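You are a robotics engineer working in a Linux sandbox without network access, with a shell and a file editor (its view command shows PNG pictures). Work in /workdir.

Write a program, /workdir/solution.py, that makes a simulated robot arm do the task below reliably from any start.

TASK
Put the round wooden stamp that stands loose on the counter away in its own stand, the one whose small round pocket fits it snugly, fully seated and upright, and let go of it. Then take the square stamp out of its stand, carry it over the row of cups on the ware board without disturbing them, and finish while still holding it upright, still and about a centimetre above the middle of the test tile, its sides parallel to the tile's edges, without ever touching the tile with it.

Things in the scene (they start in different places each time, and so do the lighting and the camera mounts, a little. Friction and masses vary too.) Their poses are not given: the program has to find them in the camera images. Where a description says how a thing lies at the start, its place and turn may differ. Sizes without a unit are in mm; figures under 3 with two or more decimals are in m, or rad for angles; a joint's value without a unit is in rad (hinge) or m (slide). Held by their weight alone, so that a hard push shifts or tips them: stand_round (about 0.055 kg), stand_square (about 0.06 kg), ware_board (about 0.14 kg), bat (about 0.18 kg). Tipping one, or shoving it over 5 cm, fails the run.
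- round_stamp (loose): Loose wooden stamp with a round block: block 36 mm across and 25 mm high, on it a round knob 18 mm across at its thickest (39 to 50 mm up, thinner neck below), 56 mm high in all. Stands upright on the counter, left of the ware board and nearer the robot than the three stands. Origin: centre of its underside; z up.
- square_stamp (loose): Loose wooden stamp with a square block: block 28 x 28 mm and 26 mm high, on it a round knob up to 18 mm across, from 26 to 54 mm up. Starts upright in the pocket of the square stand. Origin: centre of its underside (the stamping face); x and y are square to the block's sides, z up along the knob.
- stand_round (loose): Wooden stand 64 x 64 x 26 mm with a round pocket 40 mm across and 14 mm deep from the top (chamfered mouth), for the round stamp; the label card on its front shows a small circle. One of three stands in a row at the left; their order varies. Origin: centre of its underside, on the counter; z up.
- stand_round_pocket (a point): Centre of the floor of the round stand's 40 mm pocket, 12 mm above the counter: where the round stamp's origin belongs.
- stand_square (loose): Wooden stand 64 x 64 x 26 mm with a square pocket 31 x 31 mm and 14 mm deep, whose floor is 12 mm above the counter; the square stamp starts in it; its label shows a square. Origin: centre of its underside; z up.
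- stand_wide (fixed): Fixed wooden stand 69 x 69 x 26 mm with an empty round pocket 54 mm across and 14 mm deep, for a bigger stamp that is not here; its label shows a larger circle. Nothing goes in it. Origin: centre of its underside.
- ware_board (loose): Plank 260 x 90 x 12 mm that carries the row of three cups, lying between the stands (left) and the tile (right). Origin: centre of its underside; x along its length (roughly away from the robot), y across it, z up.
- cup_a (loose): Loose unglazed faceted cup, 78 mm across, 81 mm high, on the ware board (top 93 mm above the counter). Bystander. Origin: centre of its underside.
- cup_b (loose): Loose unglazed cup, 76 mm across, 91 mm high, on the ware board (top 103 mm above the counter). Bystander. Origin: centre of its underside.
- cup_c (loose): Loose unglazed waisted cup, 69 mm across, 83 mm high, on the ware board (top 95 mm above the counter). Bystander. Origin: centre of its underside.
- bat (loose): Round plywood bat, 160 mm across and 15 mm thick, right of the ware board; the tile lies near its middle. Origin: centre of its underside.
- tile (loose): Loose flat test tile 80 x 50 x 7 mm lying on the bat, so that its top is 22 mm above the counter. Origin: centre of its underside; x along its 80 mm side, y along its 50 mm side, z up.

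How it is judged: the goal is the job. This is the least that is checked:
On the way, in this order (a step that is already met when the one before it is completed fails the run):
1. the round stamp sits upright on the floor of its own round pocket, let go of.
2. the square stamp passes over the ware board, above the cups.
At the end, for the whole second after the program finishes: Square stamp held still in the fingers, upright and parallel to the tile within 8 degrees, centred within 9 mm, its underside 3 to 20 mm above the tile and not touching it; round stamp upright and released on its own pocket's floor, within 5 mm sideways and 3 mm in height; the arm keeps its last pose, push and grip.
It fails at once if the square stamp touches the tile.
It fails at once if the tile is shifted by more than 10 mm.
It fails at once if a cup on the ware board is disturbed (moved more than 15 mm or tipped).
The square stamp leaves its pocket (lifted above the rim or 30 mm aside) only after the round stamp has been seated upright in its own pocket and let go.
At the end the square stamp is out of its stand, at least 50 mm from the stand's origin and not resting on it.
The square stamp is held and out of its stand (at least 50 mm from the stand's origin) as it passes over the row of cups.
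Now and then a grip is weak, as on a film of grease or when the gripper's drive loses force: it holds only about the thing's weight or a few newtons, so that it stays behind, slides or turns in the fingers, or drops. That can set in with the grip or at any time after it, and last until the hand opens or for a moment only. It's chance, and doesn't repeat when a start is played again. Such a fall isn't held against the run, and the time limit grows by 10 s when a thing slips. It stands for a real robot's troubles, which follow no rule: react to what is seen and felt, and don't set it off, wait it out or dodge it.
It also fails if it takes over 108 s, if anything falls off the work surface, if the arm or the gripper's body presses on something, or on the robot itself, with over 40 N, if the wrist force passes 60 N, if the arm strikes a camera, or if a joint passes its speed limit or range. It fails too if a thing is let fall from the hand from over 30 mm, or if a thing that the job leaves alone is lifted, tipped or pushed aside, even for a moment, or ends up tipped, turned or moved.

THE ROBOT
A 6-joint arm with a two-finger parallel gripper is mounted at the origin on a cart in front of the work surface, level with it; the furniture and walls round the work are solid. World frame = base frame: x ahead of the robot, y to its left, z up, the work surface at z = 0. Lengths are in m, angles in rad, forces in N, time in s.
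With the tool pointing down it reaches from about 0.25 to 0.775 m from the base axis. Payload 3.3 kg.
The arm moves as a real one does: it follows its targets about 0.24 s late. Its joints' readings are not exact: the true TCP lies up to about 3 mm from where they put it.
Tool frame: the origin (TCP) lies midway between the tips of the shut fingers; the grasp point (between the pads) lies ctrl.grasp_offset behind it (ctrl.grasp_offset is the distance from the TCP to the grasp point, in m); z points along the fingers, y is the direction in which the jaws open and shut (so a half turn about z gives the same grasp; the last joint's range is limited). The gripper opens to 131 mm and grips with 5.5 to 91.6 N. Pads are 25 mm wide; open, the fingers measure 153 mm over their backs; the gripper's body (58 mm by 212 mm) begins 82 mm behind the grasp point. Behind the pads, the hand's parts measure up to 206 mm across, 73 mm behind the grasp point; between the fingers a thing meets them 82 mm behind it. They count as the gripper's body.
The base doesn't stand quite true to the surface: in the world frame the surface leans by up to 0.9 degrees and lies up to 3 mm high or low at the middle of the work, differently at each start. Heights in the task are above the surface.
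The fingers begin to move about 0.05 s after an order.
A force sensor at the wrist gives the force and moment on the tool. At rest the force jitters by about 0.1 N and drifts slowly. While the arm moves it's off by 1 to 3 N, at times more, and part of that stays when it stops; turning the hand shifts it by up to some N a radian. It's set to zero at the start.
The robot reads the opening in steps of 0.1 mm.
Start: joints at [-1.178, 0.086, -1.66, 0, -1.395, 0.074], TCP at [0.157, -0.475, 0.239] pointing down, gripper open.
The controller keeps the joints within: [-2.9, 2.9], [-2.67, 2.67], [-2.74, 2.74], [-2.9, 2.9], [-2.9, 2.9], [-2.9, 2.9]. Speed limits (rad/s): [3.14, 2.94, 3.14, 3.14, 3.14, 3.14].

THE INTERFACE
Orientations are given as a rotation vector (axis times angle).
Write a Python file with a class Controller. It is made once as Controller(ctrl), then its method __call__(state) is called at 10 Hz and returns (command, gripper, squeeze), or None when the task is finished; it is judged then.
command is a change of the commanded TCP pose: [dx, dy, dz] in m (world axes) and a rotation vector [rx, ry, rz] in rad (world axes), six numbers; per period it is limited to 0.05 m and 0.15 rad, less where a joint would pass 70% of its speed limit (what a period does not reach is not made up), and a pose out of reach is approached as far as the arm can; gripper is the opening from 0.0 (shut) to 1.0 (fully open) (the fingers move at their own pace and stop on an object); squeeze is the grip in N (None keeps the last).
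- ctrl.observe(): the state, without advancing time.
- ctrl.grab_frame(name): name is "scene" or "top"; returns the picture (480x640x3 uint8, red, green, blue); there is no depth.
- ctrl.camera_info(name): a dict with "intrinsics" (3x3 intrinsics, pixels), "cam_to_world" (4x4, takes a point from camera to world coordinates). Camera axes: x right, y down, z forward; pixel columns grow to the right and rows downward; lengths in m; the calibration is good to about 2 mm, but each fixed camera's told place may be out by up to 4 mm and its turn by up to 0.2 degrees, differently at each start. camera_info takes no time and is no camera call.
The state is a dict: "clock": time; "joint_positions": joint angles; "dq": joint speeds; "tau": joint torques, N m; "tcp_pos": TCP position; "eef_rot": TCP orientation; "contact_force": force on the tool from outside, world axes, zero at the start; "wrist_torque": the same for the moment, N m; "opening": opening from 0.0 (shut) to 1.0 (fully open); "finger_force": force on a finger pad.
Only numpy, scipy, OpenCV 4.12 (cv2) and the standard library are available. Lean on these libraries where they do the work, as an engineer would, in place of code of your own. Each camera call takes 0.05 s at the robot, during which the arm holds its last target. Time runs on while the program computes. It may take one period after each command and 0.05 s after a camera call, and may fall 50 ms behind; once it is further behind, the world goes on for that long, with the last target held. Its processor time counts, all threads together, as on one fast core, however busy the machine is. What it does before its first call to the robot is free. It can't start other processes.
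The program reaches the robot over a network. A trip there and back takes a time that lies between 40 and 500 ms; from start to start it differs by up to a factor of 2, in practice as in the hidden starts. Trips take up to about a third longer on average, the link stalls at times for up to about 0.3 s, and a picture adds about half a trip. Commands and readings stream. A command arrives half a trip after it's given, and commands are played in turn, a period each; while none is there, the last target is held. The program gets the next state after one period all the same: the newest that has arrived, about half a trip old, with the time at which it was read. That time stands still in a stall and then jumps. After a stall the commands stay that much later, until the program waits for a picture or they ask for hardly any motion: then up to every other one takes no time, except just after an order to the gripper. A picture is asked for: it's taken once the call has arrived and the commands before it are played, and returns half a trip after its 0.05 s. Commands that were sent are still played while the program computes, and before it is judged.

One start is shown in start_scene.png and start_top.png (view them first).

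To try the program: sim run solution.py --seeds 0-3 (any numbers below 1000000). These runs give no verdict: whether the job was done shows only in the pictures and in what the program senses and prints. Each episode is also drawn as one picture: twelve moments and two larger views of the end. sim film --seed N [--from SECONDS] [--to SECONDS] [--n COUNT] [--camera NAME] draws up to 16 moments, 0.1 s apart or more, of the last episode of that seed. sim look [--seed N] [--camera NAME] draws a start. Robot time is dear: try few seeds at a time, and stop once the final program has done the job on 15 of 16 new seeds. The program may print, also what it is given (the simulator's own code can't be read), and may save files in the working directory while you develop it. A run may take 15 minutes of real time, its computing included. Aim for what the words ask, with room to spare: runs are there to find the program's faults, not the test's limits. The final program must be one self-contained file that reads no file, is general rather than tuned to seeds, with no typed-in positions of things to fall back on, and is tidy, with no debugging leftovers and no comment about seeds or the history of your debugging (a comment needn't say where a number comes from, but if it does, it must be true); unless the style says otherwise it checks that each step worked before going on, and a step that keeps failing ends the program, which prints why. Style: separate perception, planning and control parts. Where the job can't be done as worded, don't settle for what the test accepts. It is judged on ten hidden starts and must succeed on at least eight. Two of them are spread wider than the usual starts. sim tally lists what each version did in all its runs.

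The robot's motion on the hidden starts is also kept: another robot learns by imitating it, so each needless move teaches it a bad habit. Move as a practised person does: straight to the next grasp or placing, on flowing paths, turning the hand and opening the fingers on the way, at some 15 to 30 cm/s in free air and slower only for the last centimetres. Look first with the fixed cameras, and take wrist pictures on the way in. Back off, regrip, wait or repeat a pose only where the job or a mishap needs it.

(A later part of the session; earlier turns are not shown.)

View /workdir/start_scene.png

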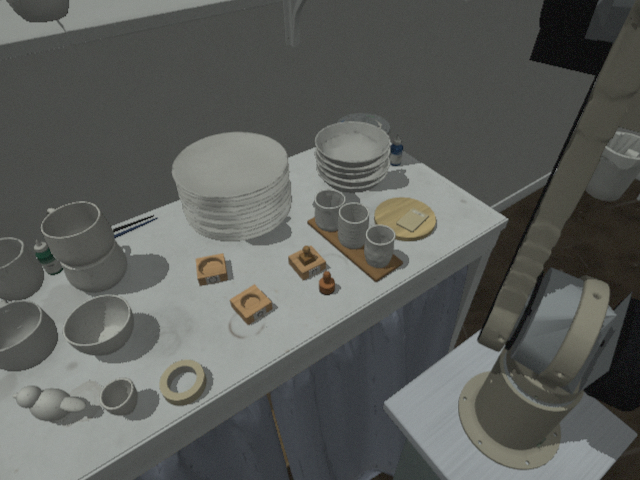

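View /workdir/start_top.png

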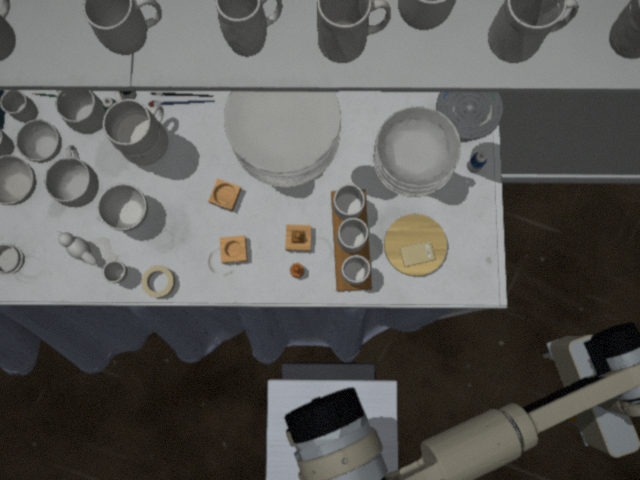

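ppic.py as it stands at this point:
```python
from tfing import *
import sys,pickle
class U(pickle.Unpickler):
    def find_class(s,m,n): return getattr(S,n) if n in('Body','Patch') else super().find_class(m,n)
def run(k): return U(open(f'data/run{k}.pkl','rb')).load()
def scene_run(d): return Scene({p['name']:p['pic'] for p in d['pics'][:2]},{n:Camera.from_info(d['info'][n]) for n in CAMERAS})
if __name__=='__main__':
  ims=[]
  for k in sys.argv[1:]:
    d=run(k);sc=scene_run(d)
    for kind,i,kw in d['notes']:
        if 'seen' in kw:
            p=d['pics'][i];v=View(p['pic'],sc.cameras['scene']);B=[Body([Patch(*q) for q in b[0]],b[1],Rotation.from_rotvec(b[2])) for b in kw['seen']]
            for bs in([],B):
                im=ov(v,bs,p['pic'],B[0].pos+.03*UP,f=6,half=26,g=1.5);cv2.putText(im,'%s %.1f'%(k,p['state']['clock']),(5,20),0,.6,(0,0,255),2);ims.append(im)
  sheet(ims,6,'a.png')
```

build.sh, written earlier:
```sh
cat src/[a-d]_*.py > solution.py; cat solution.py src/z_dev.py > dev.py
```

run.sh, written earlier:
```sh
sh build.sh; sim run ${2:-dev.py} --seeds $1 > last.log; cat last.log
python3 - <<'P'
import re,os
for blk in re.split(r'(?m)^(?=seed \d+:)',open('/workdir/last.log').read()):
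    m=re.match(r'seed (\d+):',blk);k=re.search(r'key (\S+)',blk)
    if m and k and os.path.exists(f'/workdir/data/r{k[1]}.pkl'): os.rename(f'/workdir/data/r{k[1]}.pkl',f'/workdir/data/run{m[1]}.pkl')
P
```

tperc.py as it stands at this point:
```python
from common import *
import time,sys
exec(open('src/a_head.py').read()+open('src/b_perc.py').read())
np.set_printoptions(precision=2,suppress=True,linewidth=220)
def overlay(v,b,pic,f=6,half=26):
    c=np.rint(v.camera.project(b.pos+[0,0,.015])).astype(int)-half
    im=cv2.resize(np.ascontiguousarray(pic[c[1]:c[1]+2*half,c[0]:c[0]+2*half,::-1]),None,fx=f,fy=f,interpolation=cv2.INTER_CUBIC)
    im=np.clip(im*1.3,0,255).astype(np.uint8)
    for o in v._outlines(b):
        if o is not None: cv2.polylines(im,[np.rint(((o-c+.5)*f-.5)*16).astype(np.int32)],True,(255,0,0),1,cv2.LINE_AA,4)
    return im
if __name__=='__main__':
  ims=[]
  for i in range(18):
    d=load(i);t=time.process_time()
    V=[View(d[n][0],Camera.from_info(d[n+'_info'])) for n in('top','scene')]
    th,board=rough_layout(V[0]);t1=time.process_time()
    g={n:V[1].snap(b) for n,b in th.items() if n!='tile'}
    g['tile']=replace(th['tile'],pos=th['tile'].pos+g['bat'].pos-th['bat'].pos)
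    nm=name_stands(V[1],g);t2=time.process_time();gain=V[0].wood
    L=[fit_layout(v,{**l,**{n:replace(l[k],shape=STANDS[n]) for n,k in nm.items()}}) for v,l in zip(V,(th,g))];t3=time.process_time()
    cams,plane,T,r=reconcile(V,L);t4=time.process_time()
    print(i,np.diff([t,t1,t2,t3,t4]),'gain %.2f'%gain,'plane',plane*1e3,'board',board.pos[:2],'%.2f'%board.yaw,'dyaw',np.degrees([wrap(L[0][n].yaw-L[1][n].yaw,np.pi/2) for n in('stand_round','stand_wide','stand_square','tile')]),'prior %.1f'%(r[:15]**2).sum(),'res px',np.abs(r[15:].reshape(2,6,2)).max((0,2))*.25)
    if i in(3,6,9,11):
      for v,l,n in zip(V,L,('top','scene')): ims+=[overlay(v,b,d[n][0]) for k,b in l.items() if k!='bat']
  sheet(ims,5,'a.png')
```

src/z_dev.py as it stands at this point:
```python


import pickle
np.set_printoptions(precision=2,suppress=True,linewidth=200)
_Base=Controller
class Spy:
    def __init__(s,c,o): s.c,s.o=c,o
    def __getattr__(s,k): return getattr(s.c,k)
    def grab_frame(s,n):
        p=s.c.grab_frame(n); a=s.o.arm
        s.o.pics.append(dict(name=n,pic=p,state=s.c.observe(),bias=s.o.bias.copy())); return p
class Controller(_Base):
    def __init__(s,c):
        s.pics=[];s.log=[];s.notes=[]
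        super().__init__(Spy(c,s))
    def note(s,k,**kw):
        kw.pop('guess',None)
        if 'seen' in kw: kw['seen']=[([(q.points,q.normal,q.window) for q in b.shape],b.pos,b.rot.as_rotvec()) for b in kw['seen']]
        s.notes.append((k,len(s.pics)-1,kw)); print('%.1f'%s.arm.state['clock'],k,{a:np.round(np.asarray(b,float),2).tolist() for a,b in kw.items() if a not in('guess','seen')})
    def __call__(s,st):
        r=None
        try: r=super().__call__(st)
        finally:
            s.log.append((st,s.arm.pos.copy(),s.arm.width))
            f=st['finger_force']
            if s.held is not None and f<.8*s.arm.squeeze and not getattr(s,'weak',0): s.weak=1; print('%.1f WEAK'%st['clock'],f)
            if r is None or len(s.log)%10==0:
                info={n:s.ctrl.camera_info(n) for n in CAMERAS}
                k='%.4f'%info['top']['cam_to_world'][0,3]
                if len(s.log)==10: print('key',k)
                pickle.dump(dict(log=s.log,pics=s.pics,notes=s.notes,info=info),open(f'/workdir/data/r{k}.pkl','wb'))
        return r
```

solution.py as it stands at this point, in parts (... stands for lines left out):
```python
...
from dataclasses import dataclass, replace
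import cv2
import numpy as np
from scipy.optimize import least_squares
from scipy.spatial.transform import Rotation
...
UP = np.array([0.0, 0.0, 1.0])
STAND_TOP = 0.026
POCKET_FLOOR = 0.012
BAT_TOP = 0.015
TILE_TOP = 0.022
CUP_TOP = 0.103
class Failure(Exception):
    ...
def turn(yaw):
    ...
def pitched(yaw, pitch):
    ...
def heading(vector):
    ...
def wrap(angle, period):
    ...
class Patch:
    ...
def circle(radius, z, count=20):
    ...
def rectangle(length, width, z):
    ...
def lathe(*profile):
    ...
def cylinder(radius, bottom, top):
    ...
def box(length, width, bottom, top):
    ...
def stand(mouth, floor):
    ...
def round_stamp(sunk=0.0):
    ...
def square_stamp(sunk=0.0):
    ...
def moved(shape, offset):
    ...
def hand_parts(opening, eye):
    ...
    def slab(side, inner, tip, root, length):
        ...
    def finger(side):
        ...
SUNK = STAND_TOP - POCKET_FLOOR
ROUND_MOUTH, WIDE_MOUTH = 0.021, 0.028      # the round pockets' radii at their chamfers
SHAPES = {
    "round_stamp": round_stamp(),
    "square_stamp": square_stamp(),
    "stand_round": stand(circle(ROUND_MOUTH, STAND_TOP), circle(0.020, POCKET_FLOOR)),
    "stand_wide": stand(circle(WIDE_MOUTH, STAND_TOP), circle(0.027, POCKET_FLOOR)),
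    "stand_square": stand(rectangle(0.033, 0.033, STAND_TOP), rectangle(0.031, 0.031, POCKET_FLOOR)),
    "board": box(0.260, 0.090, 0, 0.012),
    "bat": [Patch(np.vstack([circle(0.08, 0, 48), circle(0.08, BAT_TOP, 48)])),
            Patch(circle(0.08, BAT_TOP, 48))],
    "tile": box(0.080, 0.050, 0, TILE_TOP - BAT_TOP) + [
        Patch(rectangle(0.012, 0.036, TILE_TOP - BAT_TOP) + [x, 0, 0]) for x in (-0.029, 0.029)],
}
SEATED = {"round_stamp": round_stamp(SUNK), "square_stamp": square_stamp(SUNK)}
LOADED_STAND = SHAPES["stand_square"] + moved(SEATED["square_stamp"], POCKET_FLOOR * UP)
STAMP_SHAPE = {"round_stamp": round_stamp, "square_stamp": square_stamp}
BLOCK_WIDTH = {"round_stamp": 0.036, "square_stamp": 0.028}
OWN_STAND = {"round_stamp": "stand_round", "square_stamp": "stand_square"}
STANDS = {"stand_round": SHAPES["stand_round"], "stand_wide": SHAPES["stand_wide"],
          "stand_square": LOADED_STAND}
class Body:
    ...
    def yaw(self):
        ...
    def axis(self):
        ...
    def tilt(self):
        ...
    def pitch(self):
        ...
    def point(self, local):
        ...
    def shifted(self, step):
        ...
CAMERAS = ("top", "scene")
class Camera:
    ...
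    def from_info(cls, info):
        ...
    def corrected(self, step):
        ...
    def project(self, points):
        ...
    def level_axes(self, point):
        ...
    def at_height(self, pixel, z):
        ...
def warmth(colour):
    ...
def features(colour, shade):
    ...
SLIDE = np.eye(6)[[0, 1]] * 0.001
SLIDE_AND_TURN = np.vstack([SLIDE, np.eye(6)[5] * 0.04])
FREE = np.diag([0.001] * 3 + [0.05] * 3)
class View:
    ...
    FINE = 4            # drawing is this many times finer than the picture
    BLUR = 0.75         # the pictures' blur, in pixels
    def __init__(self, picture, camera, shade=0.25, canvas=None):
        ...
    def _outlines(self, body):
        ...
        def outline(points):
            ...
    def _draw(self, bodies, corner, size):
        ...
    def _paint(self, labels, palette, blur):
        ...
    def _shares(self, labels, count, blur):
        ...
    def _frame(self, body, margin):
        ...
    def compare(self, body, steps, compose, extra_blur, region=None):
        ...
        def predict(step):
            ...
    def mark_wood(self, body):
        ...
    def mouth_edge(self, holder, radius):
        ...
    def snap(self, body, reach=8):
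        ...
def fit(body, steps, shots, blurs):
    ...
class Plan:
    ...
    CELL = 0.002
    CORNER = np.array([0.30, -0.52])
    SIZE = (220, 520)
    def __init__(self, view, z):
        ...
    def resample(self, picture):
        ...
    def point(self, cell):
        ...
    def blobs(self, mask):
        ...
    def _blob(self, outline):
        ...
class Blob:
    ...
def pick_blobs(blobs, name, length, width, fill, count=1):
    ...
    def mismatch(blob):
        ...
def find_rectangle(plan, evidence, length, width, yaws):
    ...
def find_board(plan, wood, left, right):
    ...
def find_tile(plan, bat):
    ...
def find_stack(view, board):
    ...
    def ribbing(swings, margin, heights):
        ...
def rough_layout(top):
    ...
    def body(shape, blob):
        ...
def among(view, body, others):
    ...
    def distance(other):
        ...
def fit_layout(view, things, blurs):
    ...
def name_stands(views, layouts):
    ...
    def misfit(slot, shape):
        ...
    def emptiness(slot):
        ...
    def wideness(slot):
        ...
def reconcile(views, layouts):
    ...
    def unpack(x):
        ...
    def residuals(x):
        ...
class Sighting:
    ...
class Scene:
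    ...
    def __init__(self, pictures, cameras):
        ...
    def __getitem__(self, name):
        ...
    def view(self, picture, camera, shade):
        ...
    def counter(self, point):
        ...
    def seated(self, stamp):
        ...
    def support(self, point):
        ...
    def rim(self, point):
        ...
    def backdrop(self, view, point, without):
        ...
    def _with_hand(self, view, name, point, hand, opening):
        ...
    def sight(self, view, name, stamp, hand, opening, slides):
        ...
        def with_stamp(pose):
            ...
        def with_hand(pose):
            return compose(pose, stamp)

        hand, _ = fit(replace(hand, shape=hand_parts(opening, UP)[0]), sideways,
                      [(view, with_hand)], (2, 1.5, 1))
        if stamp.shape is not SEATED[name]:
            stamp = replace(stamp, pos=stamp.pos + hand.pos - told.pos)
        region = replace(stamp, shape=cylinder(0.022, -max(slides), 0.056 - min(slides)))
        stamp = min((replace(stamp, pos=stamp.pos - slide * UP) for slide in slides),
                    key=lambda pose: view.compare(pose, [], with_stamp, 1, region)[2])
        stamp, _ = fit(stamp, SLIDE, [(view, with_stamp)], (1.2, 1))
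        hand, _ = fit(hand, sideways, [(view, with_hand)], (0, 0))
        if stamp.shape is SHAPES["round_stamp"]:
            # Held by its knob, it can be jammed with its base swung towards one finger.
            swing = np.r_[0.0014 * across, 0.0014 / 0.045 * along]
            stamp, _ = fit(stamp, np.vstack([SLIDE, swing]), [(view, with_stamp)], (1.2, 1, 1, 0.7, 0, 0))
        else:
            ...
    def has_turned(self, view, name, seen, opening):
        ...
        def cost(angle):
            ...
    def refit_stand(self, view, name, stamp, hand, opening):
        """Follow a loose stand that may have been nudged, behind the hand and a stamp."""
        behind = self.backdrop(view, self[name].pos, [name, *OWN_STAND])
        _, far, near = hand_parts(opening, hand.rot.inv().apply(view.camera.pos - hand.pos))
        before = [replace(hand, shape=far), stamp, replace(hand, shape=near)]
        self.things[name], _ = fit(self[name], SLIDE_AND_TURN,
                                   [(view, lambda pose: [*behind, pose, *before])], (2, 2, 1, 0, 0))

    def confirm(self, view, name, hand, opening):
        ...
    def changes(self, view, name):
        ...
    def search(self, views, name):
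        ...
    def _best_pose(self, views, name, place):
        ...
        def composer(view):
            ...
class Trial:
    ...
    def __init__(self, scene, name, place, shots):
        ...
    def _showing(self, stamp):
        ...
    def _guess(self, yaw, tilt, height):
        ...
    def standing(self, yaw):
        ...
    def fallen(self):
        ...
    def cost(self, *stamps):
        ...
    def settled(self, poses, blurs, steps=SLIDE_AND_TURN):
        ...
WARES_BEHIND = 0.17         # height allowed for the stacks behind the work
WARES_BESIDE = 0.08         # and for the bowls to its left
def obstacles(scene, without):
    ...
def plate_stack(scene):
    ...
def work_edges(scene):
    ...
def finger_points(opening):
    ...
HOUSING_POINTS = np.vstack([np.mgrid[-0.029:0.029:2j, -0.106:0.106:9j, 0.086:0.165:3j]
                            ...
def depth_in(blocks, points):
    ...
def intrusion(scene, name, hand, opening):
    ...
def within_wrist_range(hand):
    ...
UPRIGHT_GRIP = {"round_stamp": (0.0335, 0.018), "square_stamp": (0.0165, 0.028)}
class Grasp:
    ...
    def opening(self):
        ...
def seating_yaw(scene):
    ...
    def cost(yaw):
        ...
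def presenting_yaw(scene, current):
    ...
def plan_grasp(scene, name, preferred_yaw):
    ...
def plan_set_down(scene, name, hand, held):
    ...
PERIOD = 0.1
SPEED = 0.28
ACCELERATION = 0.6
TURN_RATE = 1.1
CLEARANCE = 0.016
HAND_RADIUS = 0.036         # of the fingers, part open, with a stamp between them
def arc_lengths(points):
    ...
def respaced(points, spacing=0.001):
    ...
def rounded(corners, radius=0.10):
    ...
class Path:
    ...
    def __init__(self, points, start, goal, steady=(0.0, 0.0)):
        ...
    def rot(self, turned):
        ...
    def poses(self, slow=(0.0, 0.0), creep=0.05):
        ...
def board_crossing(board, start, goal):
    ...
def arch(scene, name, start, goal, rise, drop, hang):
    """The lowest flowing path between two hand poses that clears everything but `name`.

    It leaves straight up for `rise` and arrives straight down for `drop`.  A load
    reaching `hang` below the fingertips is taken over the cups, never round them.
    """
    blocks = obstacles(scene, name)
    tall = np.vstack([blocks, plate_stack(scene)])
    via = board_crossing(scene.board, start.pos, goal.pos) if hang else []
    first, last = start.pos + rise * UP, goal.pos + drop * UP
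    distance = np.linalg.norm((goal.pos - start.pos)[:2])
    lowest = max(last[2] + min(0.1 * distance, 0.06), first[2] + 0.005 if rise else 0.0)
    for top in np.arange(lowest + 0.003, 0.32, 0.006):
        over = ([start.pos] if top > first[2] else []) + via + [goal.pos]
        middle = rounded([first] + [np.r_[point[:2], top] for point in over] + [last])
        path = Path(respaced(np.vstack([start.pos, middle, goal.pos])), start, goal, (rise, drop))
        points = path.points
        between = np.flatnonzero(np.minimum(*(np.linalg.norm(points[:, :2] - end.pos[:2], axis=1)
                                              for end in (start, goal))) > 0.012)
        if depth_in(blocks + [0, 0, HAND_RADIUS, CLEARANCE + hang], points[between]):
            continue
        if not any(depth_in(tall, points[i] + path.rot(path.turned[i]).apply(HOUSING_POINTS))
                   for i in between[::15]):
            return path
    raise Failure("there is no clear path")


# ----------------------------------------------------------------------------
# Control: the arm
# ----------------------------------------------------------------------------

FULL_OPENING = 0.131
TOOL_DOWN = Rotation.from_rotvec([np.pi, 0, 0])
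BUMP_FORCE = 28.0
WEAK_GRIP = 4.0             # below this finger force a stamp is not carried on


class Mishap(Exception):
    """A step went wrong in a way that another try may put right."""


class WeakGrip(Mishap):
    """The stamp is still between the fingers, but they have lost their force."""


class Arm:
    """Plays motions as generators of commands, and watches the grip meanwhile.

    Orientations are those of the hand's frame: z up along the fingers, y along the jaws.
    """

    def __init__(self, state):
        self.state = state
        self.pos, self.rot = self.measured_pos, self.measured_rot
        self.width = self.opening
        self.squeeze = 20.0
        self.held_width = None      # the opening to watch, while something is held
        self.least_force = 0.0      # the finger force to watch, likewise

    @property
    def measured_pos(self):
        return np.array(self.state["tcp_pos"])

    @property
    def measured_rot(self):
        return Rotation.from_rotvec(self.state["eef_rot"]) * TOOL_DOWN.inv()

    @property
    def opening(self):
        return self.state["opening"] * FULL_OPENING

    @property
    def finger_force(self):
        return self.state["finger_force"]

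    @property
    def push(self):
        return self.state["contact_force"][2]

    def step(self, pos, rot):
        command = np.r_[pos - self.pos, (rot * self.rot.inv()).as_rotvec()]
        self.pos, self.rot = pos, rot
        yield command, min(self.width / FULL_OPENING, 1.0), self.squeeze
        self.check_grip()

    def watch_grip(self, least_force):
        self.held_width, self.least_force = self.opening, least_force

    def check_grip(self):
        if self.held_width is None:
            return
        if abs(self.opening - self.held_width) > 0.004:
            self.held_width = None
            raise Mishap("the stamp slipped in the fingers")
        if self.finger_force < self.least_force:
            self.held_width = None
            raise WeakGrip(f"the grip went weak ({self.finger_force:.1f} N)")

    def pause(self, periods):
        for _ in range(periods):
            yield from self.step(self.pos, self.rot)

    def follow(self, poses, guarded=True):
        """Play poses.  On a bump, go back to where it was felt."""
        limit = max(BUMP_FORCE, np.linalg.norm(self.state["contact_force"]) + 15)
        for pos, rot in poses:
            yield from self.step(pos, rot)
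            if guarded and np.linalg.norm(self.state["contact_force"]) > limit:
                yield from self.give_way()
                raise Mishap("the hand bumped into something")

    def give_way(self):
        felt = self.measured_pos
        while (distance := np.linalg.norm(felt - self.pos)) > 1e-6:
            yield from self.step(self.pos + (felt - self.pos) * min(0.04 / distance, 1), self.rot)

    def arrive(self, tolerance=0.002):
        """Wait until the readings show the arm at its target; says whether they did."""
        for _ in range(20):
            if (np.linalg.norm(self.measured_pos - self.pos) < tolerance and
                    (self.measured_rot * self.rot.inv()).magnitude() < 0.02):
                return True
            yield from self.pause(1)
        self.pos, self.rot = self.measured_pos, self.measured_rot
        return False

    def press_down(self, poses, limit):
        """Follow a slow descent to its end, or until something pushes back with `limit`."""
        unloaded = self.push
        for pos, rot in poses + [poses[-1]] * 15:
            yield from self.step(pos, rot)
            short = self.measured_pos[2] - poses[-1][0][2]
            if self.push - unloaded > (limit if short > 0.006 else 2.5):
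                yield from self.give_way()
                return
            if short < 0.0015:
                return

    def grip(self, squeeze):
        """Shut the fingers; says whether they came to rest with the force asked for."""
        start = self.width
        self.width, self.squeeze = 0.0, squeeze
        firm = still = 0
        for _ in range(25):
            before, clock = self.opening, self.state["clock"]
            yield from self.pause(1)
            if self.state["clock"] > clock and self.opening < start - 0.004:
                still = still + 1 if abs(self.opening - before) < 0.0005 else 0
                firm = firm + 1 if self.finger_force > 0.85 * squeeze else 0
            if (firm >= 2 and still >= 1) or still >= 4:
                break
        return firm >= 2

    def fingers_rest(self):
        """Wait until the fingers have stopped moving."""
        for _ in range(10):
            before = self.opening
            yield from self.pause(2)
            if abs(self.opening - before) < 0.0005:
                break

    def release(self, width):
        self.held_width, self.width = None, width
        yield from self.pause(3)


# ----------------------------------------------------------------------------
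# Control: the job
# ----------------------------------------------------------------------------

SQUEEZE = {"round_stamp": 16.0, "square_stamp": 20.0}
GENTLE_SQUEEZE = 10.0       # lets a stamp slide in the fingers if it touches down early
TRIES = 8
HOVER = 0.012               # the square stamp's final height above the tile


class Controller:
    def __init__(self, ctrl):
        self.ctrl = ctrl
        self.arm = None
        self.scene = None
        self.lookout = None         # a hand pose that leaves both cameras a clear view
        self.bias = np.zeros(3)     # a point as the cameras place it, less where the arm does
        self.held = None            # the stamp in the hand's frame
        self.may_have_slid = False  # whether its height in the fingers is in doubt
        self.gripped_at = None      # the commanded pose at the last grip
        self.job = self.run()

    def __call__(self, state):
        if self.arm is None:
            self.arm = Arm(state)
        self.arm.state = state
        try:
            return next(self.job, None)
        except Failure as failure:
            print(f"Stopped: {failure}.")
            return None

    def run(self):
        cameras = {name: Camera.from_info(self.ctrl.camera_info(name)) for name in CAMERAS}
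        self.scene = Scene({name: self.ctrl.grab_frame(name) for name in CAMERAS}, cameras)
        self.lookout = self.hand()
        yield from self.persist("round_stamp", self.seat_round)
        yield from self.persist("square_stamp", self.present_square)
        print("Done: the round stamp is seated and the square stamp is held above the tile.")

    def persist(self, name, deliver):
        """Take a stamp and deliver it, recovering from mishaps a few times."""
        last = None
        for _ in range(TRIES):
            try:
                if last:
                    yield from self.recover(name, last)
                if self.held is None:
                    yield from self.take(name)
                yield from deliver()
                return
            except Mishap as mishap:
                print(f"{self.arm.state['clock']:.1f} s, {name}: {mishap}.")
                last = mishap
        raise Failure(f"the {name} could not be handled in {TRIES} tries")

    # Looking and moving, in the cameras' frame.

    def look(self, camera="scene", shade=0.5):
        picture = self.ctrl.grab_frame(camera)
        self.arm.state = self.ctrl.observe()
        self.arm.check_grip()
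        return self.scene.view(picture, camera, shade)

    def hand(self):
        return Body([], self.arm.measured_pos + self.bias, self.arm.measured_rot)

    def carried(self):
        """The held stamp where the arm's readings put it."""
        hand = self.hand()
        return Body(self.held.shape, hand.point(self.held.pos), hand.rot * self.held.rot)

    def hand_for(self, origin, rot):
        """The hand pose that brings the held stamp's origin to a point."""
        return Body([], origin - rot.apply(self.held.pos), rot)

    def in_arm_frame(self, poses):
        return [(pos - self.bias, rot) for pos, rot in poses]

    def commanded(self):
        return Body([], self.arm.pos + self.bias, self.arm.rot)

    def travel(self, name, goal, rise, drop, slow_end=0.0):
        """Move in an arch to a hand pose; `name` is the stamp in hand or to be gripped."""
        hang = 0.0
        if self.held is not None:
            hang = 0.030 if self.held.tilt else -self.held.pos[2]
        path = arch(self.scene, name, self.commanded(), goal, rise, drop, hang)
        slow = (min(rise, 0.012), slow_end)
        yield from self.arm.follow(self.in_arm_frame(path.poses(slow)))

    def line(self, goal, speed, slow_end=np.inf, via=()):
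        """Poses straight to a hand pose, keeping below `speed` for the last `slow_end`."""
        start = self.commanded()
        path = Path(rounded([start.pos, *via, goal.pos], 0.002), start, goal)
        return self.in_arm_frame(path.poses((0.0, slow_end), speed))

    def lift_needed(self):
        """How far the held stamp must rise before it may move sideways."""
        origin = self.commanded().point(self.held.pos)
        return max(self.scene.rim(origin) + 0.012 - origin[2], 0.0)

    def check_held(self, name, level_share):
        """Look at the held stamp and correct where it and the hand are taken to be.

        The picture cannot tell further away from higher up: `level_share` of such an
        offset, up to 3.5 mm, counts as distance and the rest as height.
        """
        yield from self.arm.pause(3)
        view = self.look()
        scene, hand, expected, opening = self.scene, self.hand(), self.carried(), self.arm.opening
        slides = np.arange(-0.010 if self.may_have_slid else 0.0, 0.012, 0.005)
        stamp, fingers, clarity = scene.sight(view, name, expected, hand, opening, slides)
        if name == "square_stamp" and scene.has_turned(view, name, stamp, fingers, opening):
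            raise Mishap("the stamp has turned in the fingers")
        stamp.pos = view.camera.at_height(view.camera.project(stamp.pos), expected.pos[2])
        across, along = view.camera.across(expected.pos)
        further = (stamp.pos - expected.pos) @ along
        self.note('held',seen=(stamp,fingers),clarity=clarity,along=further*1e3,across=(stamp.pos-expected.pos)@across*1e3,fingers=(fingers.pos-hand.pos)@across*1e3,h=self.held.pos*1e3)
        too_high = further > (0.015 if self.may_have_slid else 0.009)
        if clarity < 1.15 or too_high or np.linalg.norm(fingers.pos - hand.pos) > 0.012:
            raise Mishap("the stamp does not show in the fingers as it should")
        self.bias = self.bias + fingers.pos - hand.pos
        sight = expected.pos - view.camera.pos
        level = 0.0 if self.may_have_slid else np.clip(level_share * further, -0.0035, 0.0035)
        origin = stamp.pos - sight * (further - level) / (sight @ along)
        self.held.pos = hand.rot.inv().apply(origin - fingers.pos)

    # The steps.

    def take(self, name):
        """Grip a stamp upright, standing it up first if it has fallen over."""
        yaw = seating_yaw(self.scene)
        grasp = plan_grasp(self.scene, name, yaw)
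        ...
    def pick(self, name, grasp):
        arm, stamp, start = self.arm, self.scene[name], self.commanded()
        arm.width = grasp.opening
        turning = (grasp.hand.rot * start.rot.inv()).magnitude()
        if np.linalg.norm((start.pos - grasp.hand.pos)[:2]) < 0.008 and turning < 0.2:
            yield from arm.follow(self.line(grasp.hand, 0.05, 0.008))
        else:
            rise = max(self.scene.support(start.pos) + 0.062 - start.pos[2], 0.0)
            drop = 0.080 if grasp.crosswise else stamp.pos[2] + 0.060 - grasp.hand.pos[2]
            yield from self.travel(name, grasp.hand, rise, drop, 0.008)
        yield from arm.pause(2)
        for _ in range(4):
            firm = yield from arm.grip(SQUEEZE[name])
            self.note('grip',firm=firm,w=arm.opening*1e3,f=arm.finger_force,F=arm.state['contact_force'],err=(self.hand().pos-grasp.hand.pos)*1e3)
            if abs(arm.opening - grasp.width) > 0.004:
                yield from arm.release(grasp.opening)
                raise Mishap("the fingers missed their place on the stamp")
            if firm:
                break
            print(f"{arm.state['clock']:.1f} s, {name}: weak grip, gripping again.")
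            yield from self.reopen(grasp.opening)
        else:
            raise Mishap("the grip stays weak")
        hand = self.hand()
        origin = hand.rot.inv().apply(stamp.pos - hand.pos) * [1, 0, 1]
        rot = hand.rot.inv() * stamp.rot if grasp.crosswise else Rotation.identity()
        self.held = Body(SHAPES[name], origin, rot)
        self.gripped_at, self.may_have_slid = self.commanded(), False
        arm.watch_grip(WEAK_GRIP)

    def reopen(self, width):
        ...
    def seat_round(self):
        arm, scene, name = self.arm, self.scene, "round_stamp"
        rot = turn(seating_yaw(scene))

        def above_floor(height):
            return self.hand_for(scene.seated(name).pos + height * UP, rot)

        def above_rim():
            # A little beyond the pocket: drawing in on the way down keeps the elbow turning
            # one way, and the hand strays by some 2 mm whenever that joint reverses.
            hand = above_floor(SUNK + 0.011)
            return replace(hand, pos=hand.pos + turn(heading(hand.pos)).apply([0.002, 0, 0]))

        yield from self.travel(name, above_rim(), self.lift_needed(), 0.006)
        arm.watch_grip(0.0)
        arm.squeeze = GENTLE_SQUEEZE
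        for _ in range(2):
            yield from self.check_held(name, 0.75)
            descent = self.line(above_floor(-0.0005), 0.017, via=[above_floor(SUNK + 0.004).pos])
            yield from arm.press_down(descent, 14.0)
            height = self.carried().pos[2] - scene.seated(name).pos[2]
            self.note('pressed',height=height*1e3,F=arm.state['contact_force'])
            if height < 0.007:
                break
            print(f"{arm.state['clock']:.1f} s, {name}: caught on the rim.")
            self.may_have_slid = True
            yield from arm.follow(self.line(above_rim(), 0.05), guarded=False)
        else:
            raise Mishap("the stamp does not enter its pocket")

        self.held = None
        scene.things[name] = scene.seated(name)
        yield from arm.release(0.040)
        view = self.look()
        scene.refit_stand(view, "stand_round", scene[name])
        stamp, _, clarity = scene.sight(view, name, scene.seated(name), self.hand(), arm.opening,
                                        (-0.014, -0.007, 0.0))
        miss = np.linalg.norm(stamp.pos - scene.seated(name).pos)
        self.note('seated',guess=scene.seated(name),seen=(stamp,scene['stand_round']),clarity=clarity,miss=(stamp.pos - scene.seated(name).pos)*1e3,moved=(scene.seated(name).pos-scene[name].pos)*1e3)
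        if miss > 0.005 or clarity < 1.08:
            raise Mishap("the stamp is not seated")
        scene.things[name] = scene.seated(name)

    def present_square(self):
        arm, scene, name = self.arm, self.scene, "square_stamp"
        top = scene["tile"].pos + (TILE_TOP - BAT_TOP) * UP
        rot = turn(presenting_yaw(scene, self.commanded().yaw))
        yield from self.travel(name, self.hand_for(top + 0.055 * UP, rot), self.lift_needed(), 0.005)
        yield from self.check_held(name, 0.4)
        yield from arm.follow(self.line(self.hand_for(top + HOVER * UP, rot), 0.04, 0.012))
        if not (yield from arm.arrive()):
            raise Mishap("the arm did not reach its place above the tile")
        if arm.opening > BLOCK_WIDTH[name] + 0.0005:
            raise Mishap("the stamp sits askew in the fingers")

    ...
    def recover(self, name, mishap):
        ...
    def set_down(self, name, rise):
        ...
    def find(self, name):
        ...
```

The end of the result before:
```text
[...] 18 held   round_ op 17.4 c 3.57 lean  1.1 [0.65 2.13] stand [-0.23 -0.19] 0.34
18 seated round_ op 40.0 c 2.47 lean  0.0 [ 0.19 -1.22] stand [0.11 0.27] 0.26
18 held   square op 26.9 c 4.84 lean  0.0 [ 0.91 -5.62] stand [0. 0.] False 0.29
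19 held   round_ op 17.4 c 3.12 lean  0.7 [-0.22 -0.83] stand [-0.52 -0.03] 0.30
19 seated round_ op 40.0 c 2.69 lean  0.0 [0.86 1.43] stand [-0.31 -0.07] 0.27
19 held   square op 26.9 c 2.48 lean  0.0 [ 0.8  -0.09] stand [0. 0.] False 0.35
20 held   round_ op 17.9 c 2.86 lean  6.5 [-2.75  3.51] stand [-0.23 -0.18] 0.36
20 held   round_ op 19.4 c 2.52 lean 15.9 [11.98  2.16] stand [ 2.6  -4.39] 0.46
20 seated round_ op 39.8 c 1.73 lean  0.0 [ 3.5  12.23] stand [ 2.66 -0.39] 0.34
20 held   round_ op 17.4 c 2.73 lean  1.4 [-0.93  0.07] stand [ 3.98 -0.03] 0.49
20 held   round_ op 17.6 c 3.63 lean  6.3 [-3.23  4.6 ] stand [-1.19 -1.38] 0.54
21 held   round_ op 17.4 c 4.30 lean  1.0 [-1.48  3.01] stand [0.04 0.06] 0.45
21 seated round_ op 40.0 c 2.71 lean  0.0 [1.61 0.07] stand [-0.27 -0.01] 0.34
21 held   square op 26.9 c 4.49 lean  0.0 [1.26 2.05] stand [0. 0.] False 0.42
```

```bash
cd /workdir && export OPENBLAS_NUM_THREADS=1; cat > t20.py <<'E'
from ppic import *
d=run(20);sc=scene_run(d);ims=[];st0=sc['stand_round']
for kind,i,kw in d['notes']:
    if kind in('held','seated'):
        p=d['pics'][i];v=sc.view(p['pic'],'scene',.5);h=hand_of(p['state']);h.pos=h.pos+p['bias'];op=p['state']['opening']*.131;n='round_stamp'
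        if kind=='seated': sc.refit_stand(v,'stand_round',sc.seated(n),h,op)
        g=sc.seated(n) if kind=='seated' else Body(SHAPES[n],h.point(kw['h']/1e3),h.rot)
        s=sc.sight(v,n,g,h,op,(-.014,-.007,0) if kind=='seated' else (0,.005,.01))
        if kind=='held': sc.refit_stand(v,'stand_round',s.stamp,s.hand,op)
        print((sc['stand_round'].pos-st0.pos)*1e3,np.degrees(sc['stand_round'].yaw-st0.yaw))
        ims.append(ov(v,[sc['stand_round'],s.stamp],p['pic'],st0.pos+.03*UP,f=6,half=30,g=1.5))
sheet(ims,5,'a.png')
E
python3 t20.py
```

View /workdir/pics/a.png

```text
[-0.25 -0.16  0.  ] -0.2612959662979611
[-3.59  3.69  0.  ] -4.8074108013366414
[-3.13  6.34  0.  ] -7.274804031628441
[-1.9  10.13  0.  ] -9.425790266593577
[-3.59  9.43  0.  ] -6.6601218098189285
```

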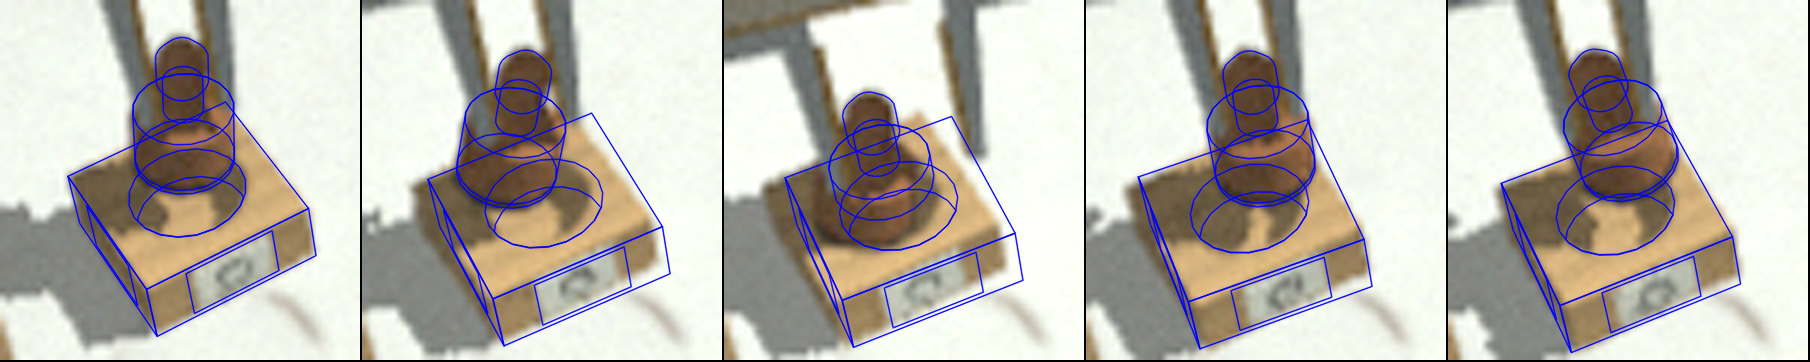

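```bash
cd /workdir && python3 - <<'E'
p='src/b_perc.py';s=open(p).read()
s=s.replace('''        self.things[name], _ = fit(self[name], SLIDE_AND_TURN,
                                   [(view, lambda pose: [*behind, pose, *before])], (2, 2, 1, 0, 0))
''','''        shot = (view, lambda pose: [*behind, pose, *before])
        for _ in range(5):
            was = self[name]
            self.things[name], _ = fit(was, SLIDE_AND_TURN, [shot], (2, 1, 0, 0))
            if np.linalg.norm(self[name].pos - was.pos) < 0.001:
                break
''')
open(p,'w').write(s)

p='src/d_ctrl.py';s=open(p).read()
s='\n'.join(l for l in s.split('\n') if 'self.note(' not in l)
a=s.index('    def press_down');b=s.index('    def grip(')
s=s[:a]+'''    def press_down(self, poses, limit):
        """Follow a slow descent to its end, or until something pushes back with `limit`.

        Returns the force that stopped it, if any.
        """
        unloaded = np.array(self.state["contact_force"])
        for pos, rot in poses + [poses[-1]] * 15:
            yield from self.step(pos, rot)
            felt = self.state["contact_force"] - unloaded
            short = self.measured_pos[2] - poses[-1][0][2]
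            if felt[2] > (limit if short > 0.006 else 2.5):
                yield from self.give_way()
                return felt
            if short < 0.0015:
                break
        return None

'''+s[b:]
s=s.replace('''    @property
    def push(self):
        return self.state["contact_force"][2]

''','')
s=s.replace("HOVER = 0.012 ","HOVER = 0.010 ")
a=s.index('    def check_held');b=s.index('    # The steps.')
s=s[:a]+'''    def check_held(self, name, level_share):
        """Look at the held stamp and correct where it and the hand are taken to be.

        The picture cannot tell further away from higher up: `level_share` of such an
        offset, up to 3.5 mm, counts as distance and the rest as height.
        """
        yield from self.arm.pause(3)
        view = self.look()
        scene, hand, expected, opening = self.scene, self.hand(), self.carried(), self.arm.opening
        slides = np.arange(-0.010 if self.may_have_slid else 0.0, 0.012, 0.005)
        seen = scene.sight(view, name, expected, hand, opening, slides)
        if seen.lean > 0.2 or (name == "square_stamp" and scene.has_turned(view, name, seen, opening)):
            raise Mishap("the stamp has turned in the fingers")
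        _, along = view.camera.level_axes(expected.pos)
        further = (seen.base - expected.pos) @ along
        too_high = further > (0.015 if self.may_have_slid else 0.009)
        if seen.clarity < 1.15 or too_high or np.linalg.norm(seen.hand.pos - hand.pos) > 0.012:
            raise Mishap("the stamp does not show in the fingers as it should")
        self.bias = self.bias + seen.hand.pos - hand.pos
        ray = expected.pos - view.camera.pos
        level = 0.0 if self.may_have_slid else np.clip(level_share * further, -0.0035, 0.0035)
        origin = seen.base - ray * (further - level) / (ray @ along)
        self.held.pos = hand.rot.inv().apply(origin - seen.hand.pos)
        if name == "round_stamp":
            scene.refit_stand(view, "stand_round", seen.stamp, seen.hand, opening)

'''+s[b:]
a=s.index('        yield from self.travel(name, above_rim()');b=s.index('    def present_square')
s=s[:a]+'''        def seated():
            # Never much lower than with a fresh grip: should the stamp rest on the rim,
            # the fingertips would slide down onto its block and press hard.
            hand = above_floor(-0.0005)
            lowest = scene.seated(name).pos[2] + UPRIGHT_GRIP[name][0] - 0.001
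            return replace(hand, pos=np.r_[hand.pos[:2], max(hand.pos[2], lowest)])

        yield from self.travel(name, above_rim(), self.lift_needed(), 0.006)
        arm.watch_grip(0.0)
        arm.squeeze = GENTLE_SQUEEZE
        for speed in (0.017, 0.010):
            yield from self.check_held(name, 0.75)
            descent = self.line(seated(), speed, via=[above_floor(SUNK + 0.004).pos])
            felt = yield from arm.press_down(descent, 14.0)
            if felt is None or self.carried().pos[2] - scene.seated(name).pos[2] < 0.007:
                break
            print(f"{arm.state['clock']:.1f} s, {name}: caught on the rim.")
            self.may_have_slid = True
            # The chamfer pushes towards the pocket, which shows what the camera cannot.
            _, along = scene.cameras["scene"].level_axes(scene.seated(name).pos)
            self.bias = self.bias - np.clip(0.0006 * felt @ along, -0.0025, 0.0025) * along
            yield from arm.follow(self.line(above_rim(), 0.05), guarded=False)
        else:
            raise Mishap("the stamp does not enter its pocket")

        self.held = None
        scene.things[name] = scene.seated(name)
        yield from arm.release(0.040)
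        self.check_seated(name)

    def check_seated(self, name):
        scene, view, hand, opening = self.scene, self.look(), self.hand(), self.arm.opening
        scene.refit_stand(view, OWN_STAND[name], scene[name], hand, opening)
        scene.things[name] = scene.seated(name)
        seen = scene.sight(view, name, scene[name], hand, opening, (-0.014, -0.007, 0.0))
        if np.linalg.norm(seen.base - scene[name].pos) > 0.005 or seen.clarity < 1.08:
            raise Mishap("the stamp is not seated")

'''+s[b:]
open(p,'w').write(s)

open('src/z_dev.py','w').write(open('src/z_dev.py').read().replace("    def __call__(s,st):","""    def check_held(s,name,share):
        h=s.held.pos.copy();b=s.bias.copy();st=s.scene['stand_round'].pos.copy()
        try: yield from super().check_held(name,share)
        finally: s.note('held',h=h*1e3,h2=s.held.pos*1e3,bias=s.bias*1e3,op=s.arm.opening*1e3,stand=(s.scene['stand_round'].pos-st)*1e3)
    def check_seated(s,name):
        try: super().check_seated(name)
        finally: s.note('seated',F=s.arm.state['contact_force'])
    def __call__(s,st):"""))
E
sh build.sh; export OPENBLAS_NUM_THREADS=1; python3 t20.py; python3 -m pyflakes solution.py; awk 'length>104{print FILENAME":"FNR": "length}' solution.py; sh run.sh 20
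```

```text
[-0.14 -0.1   0.  ] -0.11215101024802257
[-0.64  6.95  0.  ] -3.975108048556436
[ 0.41 11.39  0.  ] -5.050749710583987
[-0.59 11.73  0.  ] -4.158259044698661
[-3.05  9.8   0.  ] -3.076631785059666
solution.py:364: 106
solution.py:579: 105
solution.py:731: 106
seed 20: ran (24.11 s, 0.61 s of it while the program computed)
  peaks (forces smoothed over 0.04 s; joint_speed as a share of its limit): {'wrist_N': 9.12, 'joint_speed': 0.35}
  printed:
    Done: the round stamp is seated and the square stamp is held above the tile.
seed 20 drawn, picture: /workdir/pics/film_45_20.png
1 run
```

```bash
cd /workdir && cat > src/z_dev.py <<'E'


import pickle
np.set_printoptions(precision=2,suppress=True,linewidth=200)
_Base=Controller
class Spy:
    def __init__(s,c,o): s.c,s.o=c,o
    def __getattr__(s,k): return getattr(s.c,k)
    def grab_frame(s,n):
        p=s.c.grab_frame(n)
        s.o.pics.append(dict(name=n,pic=p,state=s.c.observe(),bias=s.o.bias.copy())); return p
class Controller(_Base):
    def __init__(s,c):
        s.pics=[];s.log=[];s.notes=[]
        super().__init__(Spy(c,s))
    def note(s,k,**kw):
        s.notes.append((k,len(s.pics)-1,kw)); print('%.1f'%s.arm.state['clock'],k,{a:np.round(np.asarray(b,float),2).tolist() for a,b in kw.items()})
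    def check_held(s,name,share):
        h=s.held.pos.copy();st=s.scene['stand_round'].pos.copy()
        try: yield from super().check_held(name,share)
        finally: s.note('held',h=h*1e3,h2=s.held.pos*1e3,bias=s.bias*1e3,op=s.arm.opening*1e3,stand=(s.scene['stand_round'].pos-st)*1e3)
    def check_seated(s,name):
        try: super().check_seated(name)
        finally: s.note('seated',F=s.arm.state['contact_force'])
    def __call__(s,st):
        r=None
        try: r=super().__call__(st)
        finally:
            s.log.append((st,s.arm.pos.copy(),s.arm.width))
            if r is None or len(s.log)%10==0:
                info={n:s.ctrl.camera_info(n) for n in CAMERAS}
                k='%.4f'%info['top']['cam_to_world'][0,3]
                if len(s.log)==10: print('key',k)
                pickle.dump(dict(log=s.log,pics=s.pics,notes=s.notes,info=info),open(f'/workdir/data/r{k}.pkl','wb'))
        return r
E
python3 -m pyflakes --version; sed -n '364p;579p;731p' solution.py
```

View /workdir/pics/film_45_20.png

View /workdir/pics/a.png

```text
4.1.0 Python 3.13.15 on Linux
        rings = np.array([holder.point(circle(radius + side, STAND_TOP, 60)) for side in (0.002, -0.002)])
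        return sum(view.mouth_edge(layout[slot], WIDE_MOUTH) - view.mouth_edge(layout[slot], ROUND_MOUTH)
            stamp, _ = fit(stamp, np.vstack([SLIDE, swing]), [(view, with_stamp)], (1.2, 1, 1, 0.7, 0, 0))
```

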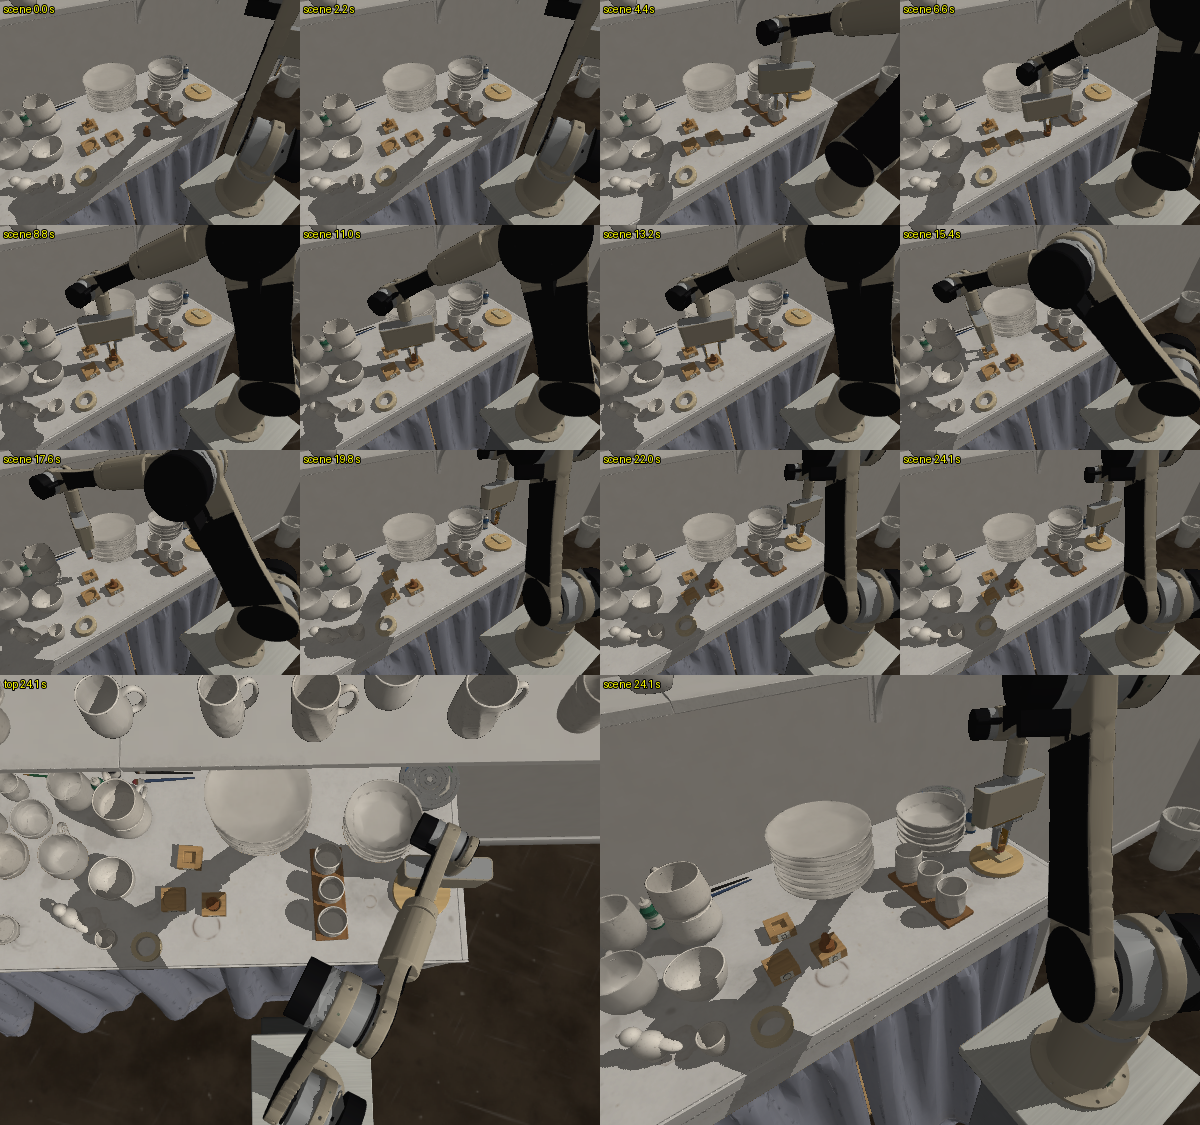

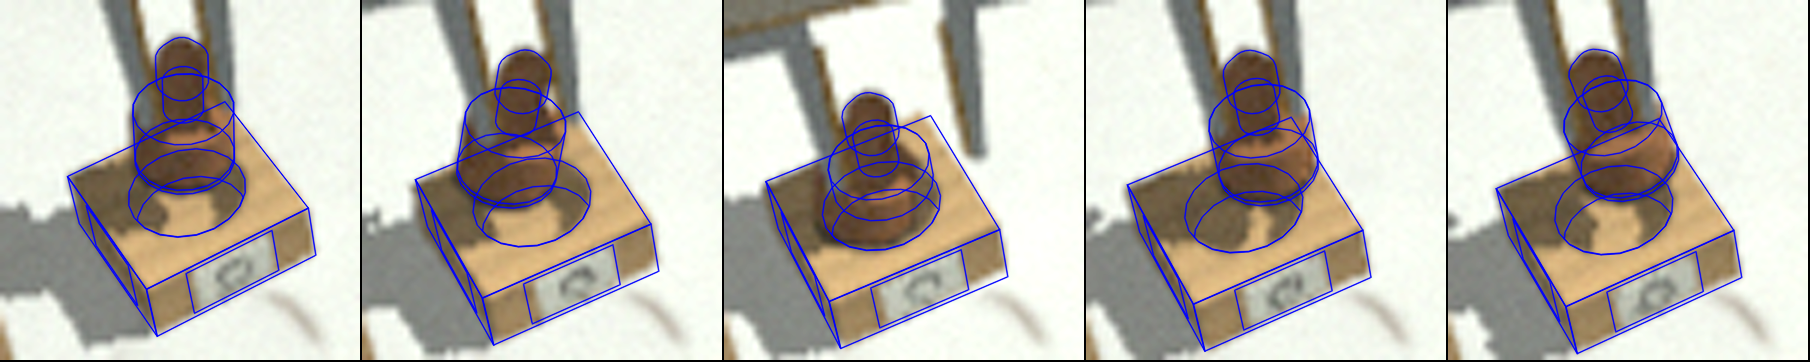

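```bash
cd /workdir && python3 - <<'E'
p='src/b_perc.py';s=open(p).read()
s=s.replace('''        rings = np.array([holder.point(circle(radius + side, STAND_TOP, 60)) for side in (0.002, -0.002)])
        pixels = self.camera.project(rings).astype(np.float32)
        outside, inside = np.log(cv2.remap(self.colour, pixels, None, cv2.INTER_LINEAR).sum(-1) + 0.2)
''','''        rings = [holder.point(circle(radius + side, STAND_TOP, 60)) for side in (0.002, -0.002)]
        pixels = self.camera.project(np.array(rings)).astype(np.float32)
        colours = cv2.remap(self.colour, pixels, None, cv2.INTER_LINEAR)
        outside, inside = np.log(colours.sum(axis=-1) + 0.2)
''')
s=s.replace('''        return sum(view.mouth_edge(layout[slot], WIDE_MOUTH) - view.mouth_edge(layout[slot], ROUND_MOUTH)
                   for view, layout in zip(views, layouts))
''','''        return sum(view.mouth_edge(layout[slot], WIDE_MOUTH) -
                   view.mouth_edge(layout[slot], ROUND_MOUTH) for view, layout in zip(views, layouts))
''')
s=s.replace('''            swing = np.r_[0.0014 * across, 0.0014 / 0.045 * along]
            stamp, _ = fit(stamp, np.vstack([SLIDE, swing]), [(view, with_stamp)], (1.2, 1, 1, 0.7, 0, 0))
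''','''            steps = np.vstack([SLIDE, 0.0014 * np.r_[across, along / 0.045]])
            stamp, _ = fit(stamp, steps, [(view, with_stamp)], (1.2, 1, 1, 0.7, 0, 0))
''')
open(p,'w').write(s)
E
cat > src/w_rim.py <<'E'


_Job=Controller
class Controller(_Job):
    """Development only: spoils the first aim at the pocket."""
    def check_held(self,name,share):
        yield from super().check_held(name,share)
        if not getattr(self,'spoilt',0):
            self.spoilt=1; c=self.scene.cameras['scene']; _,al=c.level_axes(self.scene['stand_round'].pos)
            sg=1 if self.scene['stand_round'].pos[1]>.3 else -1
            self.bias=self.bias+sg*.0055*al; print('spoilt',sg)
E
echo 'cat solution.py src/w_rim.py src/z_dev.py > rim.py' >> build.sh; sh run.sh 19,21 rim.py 2>&1 | tail -60
```

```text
seed 19: ran (29.77 s, 0.73 s of it while the program computed)
  peaks (forces smoothed over 0.04 s; joint_speed as a share of its limit): {'wrist_N': 22.0, 'joint_speed': 0.29}
  printed:
    key 0.2025
    6.5 s, round_stamp: the grip went weak (3.7 N).
    spoilt -1
    11.0 held {'h': [-0.21, 0.0, -33.98], 'h2': [-0.84, 0.08, -34.2], 'bias': [-5.51, 0.67, 0.0], 'op': 17.44, 'stand': [-0.24, -0.51, 0.0]}
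    12.8 s, round_stamp: caught on the rim.
    14.3 held {'h': [-0.84, 0.08, -34.2], 'h2': [-0.83, 0.02, -28.41], 'bias': [-3.07, 0.13, 0.0], 'op': 17.3, 'stand': [-0.08, -0.03, 0.0]}
    18.9 seated {'F': [-0.3, 0.07, -0.21]}
    26.4 held {'h': [-0.44, 0.0, -17.97], 'h2': [-1.21, 0.22, -18.8], 'bias': [-0.88, 1.74, 0.0], 'op': 26.94, 'stand': [0.0, 0.0, 0.0]}
    Done: the round stamp is seated and the square stamp is held above the tile.
seed 21: ran (48.88 s, 1.44 s of it while the program computed)
  peaks (forces smoothed over 0.04 s; joint_speed as a share of its limit): {'wrist_N': 21.23, 'joint_speed': 0.27}
  printed:
    key 0.2560
    spoilt 1
    8.3 held {'h': [-0.44, -0.0, -35.16], 'h2': [1.22, -0.01, -34.5], 'bias': [5.39, -1.53, 0.0], 'op': 17.58, 'stand': [0.05, 0.04, 0.0]}
    10.4 s, round_stamp: caught on the rim.
    11.7 held {'h': [1.22, -0.01, -34.5], 'h2': [1.22, 1.84, -31.95], 'bias': [3.21, 0.4, 0.0], 'op': 17.44, 'stand': [-5.59, 1.78, 0.0]}
    15.1 s, round_stamp: caught on the rim.
    15.6 s, round_stamp: the stamp does not enter its pocket.
    35.7 held {'h': [-0.68, -0.0, -35.47], 'h2': [1.25, -0.38, -34.69], 'bias': [0.6, -0.85, 0.0], 'op': 17.44, 'stand': [-2.85, -1.31, 0.0]}
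    39.1 seated {'F': [-0.13, -0.16, 0.17]}
    45.7 held {'h': [-0.35, 0.0, -17.91], 'h2': [0.76, -0.52, -17.0], 'bias': [1.63, -0.04, 0.0], 'op': 26.94, 'stand': [0.0, 0.0, 0.0]}
    Done: the round stamp is seated and the square stamp is held above the tile.
seed 19 drawn, picture: /workdir/pics/film_47_19.png
seed 21 drawn, picture: /workdir/pics/film_47_21.png
2 run
```

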